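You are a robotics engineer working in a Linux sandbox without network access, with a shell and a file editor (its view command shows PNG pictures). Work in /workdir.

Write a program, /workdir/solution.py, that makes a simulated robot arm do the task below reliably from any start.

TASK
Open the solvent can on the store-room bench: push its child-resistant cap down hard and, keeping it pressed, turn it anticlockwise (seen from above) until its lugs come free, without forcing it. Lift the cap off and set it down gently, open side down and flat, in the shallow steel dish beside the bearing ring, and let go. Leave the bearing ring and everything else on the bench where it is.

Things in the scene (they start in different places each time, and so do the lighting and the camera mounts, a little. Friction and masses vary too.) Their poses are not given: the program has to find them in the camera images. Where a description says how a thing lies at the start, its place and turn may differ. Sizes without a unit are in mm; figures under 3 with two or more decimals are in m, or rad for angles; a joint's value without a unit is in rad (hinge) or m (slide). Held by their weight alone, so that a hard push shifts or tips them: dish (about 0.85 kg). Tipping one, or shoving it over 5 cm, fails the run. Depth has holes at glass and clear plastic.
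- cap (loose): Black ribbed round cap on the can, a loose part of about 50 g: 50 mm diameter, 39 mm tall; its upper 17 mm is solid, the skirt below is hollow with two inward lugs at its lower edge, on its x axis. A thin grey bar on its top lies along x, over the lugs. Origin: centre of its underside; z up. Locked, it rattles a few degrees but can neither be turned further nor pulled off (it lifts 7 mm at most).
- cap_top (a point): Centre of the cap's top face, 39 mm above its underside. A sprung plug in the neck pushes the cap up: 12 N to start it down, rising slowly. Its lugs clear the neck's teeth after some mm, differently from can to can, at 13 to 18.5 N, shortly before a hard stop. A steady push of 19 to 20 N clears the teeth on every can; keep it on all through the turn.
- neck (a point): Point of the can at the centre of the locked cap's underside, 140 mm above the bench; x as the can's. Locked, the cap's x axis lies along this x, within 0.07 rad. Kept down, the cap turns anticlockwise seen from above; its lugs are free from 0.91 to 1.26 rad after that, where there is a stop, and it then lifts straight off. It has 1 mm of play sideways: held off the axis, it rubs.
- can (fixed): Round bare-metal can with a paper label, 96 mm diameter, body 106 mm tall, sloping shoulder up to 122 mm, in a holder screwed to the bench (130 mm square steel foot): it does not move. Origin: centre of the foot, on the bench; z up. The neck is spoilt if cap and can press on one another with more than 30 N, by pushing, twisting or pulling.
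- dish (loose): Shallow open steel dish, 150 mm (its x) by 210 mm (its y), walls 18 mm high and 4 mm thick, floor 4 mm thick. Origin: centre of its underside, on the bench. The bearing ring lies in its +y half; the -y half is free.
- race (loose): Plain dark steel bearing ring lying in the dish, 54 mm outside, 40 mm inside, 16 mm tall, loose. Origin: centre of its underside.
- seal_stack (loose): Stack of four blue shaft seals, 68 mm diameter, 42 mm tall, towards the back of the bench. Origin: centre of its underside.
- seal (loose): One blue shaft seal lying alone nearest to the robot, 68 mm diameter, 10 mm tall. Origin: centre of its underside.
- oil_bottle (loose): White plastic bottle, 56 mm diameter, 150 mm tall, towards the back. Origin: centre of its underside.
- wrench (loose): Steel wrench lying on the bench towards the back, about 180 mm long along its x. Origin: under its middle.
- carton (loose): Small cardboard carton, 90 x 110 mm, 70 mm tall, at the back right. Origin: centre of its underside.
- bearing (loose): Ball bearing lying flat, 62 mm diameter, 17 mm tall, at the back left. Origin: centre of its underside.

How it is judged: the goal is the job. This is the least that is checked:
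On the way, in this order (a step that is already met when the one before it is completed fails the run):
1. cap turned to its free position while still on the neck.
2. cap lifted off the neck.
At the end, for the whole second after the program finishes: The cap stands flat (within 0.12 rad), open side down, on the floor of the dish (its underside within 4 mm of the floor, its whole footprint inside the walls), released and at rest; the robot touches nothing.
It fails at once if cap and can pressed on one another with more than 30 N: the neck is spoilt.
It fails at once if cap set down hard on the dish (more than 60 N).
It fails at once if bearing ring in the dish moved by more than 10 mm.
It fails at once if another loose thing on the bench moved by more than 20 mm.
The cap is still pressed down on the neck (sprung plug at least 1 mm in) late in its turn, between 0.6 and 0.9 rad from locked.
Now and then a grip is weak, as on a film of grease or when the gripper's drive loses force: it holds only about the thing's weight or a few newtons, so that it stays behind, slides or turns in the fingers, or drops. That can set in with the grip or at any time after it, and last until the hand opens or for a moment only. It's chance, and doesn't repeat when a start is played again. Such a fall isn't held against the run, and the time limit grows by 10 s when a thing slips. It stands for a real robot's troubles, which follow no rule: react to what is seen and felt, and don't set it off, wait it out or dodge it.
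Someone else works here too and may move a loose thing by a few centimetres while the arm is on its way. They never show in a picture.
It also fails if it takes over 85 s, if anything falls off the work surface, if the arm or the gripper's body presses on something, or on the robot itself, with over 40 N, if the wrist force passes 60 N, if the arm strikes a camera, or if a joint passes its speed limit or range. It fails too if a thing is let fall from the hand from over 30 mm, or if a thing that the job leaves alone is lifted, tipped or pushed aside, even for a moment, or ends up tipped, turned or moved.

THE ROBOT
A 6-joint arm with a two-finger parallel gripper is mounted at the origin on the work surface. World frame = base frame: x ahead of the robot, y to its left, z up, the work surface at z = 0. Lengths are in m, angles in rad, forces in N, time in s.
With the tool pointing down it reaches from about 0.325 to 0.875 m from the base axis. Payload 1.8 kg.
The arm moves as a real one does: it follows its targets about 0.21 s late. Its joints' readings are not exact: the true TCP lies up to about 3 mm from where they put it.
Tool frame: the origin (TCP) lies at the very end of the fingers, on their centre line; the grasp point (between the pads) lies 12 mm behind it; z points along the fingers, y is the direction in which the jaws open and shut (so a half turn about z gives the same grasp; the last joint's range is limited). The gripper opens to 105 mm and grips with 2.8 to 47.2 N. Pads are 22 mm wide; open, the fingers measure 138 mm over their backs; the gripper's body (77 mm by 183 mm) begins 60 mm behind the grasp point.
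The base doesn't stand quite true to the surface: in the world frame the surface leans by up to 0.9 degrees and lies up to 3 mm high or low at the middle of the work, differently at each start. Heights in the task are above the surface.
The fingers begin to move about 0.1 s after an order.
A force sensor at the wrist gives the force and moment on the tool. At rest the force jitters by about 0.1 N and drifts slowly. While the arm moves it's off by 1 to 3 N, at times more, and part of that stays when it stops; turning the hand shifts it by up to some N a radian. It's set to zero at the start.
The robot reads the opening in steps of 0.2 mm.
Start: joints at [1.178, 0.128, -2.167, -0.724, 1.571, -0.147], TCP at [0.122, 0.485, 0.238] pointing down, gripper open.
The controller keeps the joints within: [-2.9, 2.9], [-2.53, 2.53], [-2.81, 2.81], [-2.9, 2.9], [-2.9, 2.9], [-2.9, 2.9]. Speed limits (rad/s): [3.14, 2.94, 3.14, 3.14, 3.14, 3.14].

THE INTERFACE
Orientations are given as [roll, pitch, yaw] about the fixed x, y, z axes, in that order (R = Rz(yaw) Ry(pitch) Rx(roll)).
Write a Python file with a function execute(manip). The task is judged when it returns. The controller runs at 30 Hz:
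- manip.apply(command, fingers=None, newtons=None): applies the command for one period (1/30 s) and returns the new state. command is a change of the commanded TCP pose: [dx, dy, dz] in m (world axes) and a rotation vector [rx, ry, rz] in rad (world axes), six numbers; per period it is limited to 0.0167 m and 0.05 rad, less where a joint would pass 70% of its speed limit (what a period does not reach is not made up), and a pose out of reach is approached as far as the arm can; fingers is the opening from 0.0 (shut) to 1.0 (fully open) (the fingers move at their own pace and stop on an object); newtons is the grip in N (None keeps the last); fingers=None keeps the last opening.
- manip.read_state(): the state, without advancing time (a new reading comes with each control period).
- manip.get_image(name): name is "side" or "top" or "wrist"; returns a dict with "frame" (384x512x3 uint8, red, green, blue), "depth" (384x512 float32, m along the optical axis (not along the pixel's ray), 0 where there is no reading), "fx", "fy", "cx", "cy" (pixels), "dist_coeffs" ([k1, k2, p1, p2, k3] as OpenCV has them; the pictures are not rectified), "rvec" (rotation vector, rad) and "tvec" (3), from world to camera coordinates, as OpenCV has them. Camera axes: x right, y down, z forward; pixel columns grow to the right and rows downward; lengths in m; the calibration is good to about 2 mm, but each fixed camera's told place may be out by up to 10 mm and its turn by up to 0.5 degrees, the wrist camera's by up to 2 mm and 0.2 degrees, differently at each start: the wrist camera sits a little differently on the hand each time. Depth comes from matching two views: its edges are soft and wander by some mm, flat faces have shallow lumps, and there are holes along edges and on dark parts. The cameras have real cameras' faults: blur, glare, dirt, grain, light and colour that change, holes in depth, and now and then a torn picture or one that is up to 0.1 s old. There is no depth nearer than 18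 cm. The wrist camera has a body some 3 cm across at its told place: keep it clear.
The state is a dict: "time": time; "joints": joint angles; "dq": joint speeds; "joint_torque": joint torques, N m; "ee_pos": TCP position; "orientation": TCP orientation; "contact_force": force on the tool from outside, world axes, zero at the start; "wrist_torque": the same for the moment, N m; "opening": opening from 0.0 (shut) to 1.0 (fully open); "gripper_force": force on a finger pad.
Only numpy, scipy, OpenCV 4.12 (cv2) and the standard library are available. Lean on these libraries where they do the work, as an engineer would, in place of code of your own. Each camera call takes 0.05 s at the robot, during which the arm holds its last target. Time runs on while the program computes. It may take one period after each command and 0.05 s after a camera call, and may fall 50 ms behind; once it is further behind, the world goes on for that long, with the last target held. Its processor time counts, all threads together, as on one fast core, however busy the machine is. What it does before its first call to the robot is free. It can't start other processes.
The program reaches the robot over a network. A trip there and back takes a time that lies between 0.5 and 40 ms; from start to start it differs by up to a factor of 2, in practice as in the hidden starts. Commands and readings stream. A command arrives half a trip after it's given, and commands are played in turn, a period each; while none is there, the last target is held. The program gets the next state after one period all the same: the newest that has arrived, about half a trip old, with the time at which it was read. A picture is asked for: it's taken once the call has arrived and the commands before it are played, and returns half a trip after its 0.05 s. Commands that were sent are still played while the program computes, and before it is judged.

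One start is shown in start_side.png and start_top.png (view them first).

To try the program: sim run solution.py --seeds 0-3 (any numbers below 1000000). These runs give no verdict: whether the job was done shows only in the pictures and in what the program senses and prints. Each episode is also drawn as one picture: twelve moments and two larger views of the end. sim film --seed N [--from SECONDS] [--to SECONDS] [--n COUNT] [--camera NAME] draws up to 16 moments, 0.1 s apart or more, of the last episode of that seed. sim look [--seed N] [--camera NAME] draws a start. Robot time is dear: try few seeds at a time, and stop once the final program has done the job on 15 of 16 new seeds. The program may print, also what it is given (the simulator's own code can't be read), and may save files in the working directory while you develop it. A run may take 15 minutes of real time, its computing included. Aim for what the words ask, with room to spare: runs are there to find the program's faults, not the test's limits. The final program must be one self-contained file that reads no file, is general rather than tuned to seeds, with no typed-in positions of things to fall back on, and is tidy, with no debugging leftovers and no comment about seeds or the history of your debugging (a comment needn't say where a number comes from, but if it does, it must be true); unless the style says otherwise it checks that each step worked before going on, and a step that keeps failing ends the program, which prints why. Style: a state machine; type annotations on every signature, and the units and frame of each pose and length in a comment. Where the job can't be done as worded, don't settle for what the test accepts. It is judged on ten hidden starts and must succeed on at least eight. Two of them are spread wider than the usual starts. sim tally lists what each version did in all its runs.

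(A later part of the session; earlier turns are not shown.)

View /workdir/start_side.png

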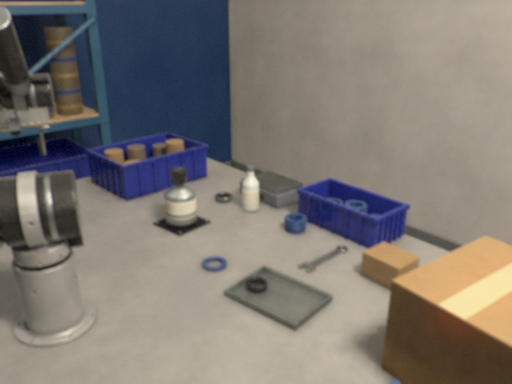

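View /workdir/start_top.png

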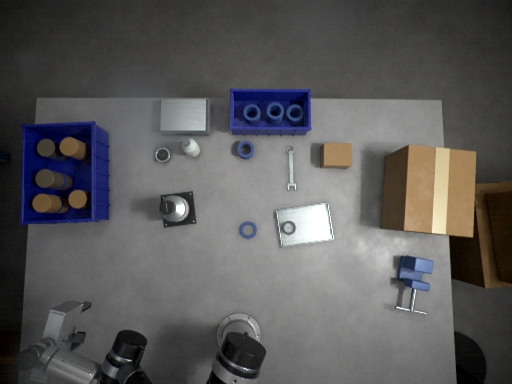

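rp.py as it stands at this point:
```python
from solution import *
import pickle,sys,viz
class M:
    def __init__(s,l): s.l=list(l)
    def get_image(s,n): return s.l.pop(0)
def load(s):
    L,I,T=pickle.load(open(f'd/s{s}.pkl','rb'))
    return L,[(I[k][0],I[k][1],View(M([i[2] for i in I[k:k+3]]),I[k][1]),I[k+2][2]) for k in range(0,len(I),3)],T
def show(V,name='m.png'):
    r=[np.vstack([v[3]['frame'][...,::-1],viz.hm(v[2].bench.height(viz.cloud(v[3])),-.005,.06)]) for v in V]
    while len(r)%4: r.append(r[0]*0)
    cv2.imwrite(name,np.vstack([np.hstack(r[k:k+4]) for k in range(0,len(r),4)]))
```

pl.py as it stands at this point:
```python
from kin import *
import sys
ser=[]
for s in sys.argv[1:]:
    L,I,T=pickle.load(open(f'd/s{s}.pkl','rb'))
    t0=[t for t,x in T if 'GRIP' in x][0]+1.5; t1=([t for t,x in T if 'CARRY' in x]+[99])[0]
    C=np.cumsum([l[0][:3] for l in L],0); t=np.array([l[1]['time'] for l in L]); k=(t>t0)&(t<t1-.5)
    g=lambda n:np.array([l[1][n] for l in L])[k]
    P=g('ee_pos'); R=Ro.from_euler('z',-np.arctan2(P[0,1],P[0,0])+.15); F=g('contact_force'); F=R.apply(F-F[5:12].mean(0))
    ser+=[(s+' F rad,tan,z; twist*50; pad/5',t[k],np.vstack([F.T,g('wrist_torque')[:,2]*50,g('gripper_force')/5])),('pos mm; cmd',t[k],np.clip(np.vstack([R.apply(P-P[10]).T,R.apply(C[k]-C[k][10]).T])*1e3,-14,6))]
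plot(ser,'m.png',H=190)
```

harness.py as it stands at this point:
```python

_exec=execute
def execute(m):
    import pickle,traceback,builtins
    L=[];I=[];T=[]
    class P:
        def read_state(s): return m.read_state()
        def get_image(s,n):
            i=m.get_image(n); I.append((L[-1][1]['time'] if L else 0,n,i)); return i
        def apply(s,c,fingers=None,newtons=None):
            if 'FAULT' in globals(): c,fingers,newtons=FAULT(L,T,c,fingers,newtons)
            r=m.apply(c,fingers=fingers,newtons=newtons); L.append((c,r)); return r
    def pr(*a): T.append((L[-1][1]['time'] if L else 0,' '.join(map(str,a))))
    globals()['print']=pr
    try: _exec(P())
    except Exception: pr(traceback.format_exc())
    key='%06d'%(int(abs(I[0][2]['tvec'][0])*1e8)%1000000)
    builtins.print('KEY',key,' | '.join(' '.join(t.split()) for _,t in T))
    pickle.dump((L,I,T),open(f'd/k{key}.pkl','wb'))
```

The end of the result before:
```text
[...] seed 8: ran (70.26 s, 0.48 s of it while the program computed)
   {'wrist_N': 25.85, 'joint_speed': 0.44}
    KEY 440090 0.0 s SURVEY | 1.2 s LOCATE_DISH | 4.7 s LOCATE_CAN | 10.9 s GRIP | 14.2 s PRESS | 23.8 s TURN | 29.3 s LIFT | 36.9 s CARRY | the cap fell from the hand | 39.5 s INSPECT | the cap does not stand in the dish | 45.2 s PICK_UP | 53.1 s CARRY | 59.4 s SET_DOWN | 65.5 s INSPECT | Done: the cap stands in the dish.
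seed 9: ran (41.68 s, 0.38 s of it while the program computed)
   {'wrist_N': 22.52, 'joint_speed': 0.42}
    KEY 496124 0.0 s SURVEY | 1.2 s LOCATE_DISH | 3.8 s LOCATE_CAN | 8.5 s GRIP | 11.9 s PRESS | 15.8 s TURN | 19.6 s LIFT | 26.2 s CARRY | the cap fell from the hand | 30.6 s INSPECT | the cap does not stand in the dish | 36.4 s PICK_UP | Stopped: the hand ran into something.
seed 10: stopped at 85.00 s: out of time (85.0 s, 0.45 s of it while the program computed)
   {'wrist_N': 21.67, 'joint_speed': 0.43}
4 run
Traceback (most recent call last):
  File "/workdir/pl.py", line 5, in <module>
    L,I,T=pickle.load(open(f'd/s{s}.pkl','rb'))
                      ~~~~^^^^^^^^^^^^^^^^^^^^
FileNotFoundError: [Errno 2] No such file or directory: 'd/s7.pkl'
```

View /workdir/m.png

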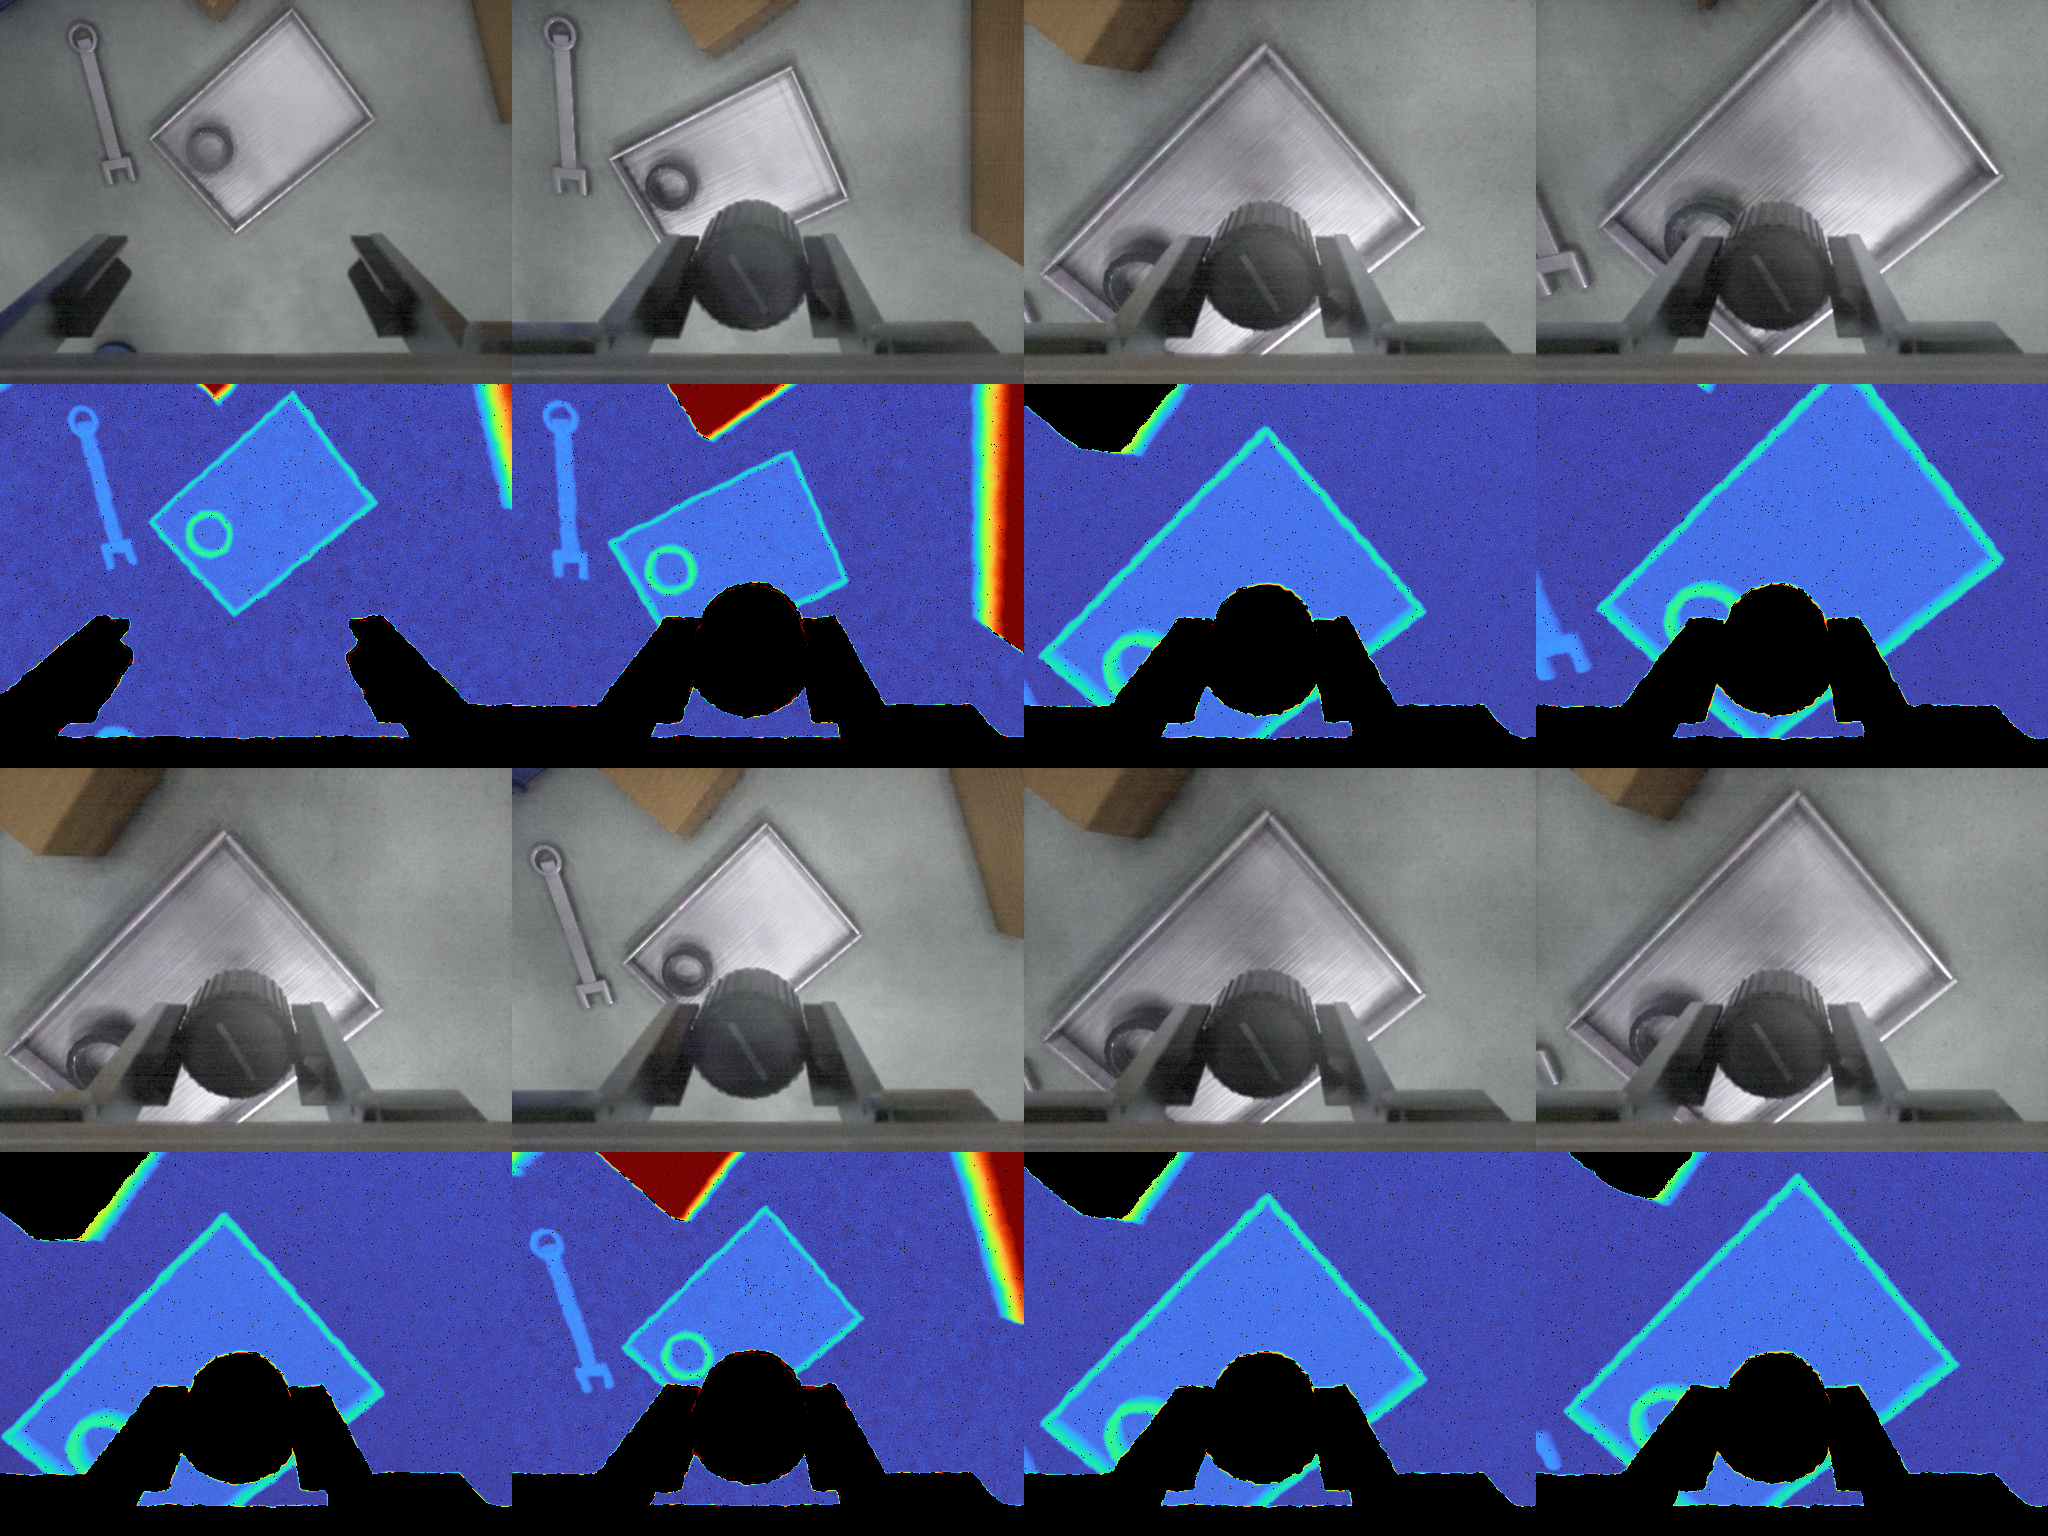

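```bash
cd /workdir; grep drawn last.txt; sed -i "s/            r=m.apply(c,fingers/            if L and L[-1][1]['time']>83.5: raise RuntimeError('late')\n&/" harness.py; sed -i 's/traceback.format_exc()/traceback.format_exc()[-400:]/' harness.py
for s in 7 10; do cp $(grep "seed $s drawn" last.txt | awk '{print $NF}') f$s.png; done; python3 -c "
from rp import *
L,V,T=load(8);L2,V2,T2=load(9); print([v[0] for v in V[6:]+V2[6:]])
show((V[6:9]+V[-1:]+V2[6:])[:8],'m0.png')
for c,s in L2[-40::3]: print(round(s['time'],2),s['ee_pos'].round(3),s['contact_force'].round(1),s['joints'].round(2))
"; python3 pl.py 8 9
```

View /workdir/f7.png

View /workdir/f10.png

View /workdir/m0.png

View /workdir/m.png

```text
seed 7 drawn, picture: /workdir/pics/film_16_7.png
seed 8 drawn, picture: /workdir/pics/film_16_8.png
seed 9 drawn, picture: /workdir/pics/film_16_9.png
seed 10 drawn, picture: /workdir/pics/film_16_10.png
[41.15, 42.9417, 45.1583, 57.1833, 59.3667, 68.525, 28.1917, 32.4, 33.9333, 36.4333]
39.01 [0.607 0.183 0.217] [-0.6 -0.4  0.2] [ 0.28  0.81 -0.9   0.54  1.26 -0.26]
39.11 [0.602 0.179 0.218] [-0.2  0.2  0. ] [ 0.28  0.81 -0.89  0.56  1.25 -0.29]
39.21 [0.6   0.176 0.217] [-0.5  0.1 -0.5] [ 0.28  0.81 -0.89  0.58  1.24 -0.32]
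39.31 [0.598 0.173 0.217] [-0.2 -0.2 -0.5] [ 0.28  0.82 -0.89  0.59  1.24 -0.34]
39.41 [0.598 0.17  0.216] [-0.2 -0.1 -0. ] [ 0.27  0.82 -0.88  0.6   1.24 -0.35]
39.51 [0.598 0.169 0.216] [-0.3 -0.2 -0.4] [ 0.27  0.82 -0.88  0.6   1.24 -0.35]
39.61 [0.598 0.168 0.215] [-0.1 -0.3 -0. ] [ 0.27  0.82 -0.88  0.6   1.24 -0.35]
39.71 [0.599 0.168 0.212] [-0.2  0.1  0.2] [ 0.27  0.82 -0.89  0.59  1.24 -0.36]
39.81 [0.599 0.168 0.199] [-1.  -0.8 -0.4] [ 0.27  0.83 -0.92  0.55  1.24 -0.36]
39.91 [0.599 0.168 0.18 ] [-0.  -0.5 -0. ] [ 0.27  0.84 -0.95  0.51  1.24 -0.36]
40.01 [0.599 0.168 0.156] [-0.1  0.2  0.2] [ 0.27  0.86 -0.99  0.45  1.24 -0.36]
40.11 [0.599 0.168 0.13 ] [-0.1  0.3 -0.3] [ 0.27  0.89 -1.03  0.39  1.24 -0.36]
40.21 [0.599 0.168 0.105] [-0.9  0.2 -1. ] [ 0.27  0.91 -1.06  0.33  1.24 -0.36]
40.31 [0.601 0.167 0.086] [-0.2  3.2  4.3] [ 0.27  0.94 -1.07  0.29  1.23 -0.36]
```

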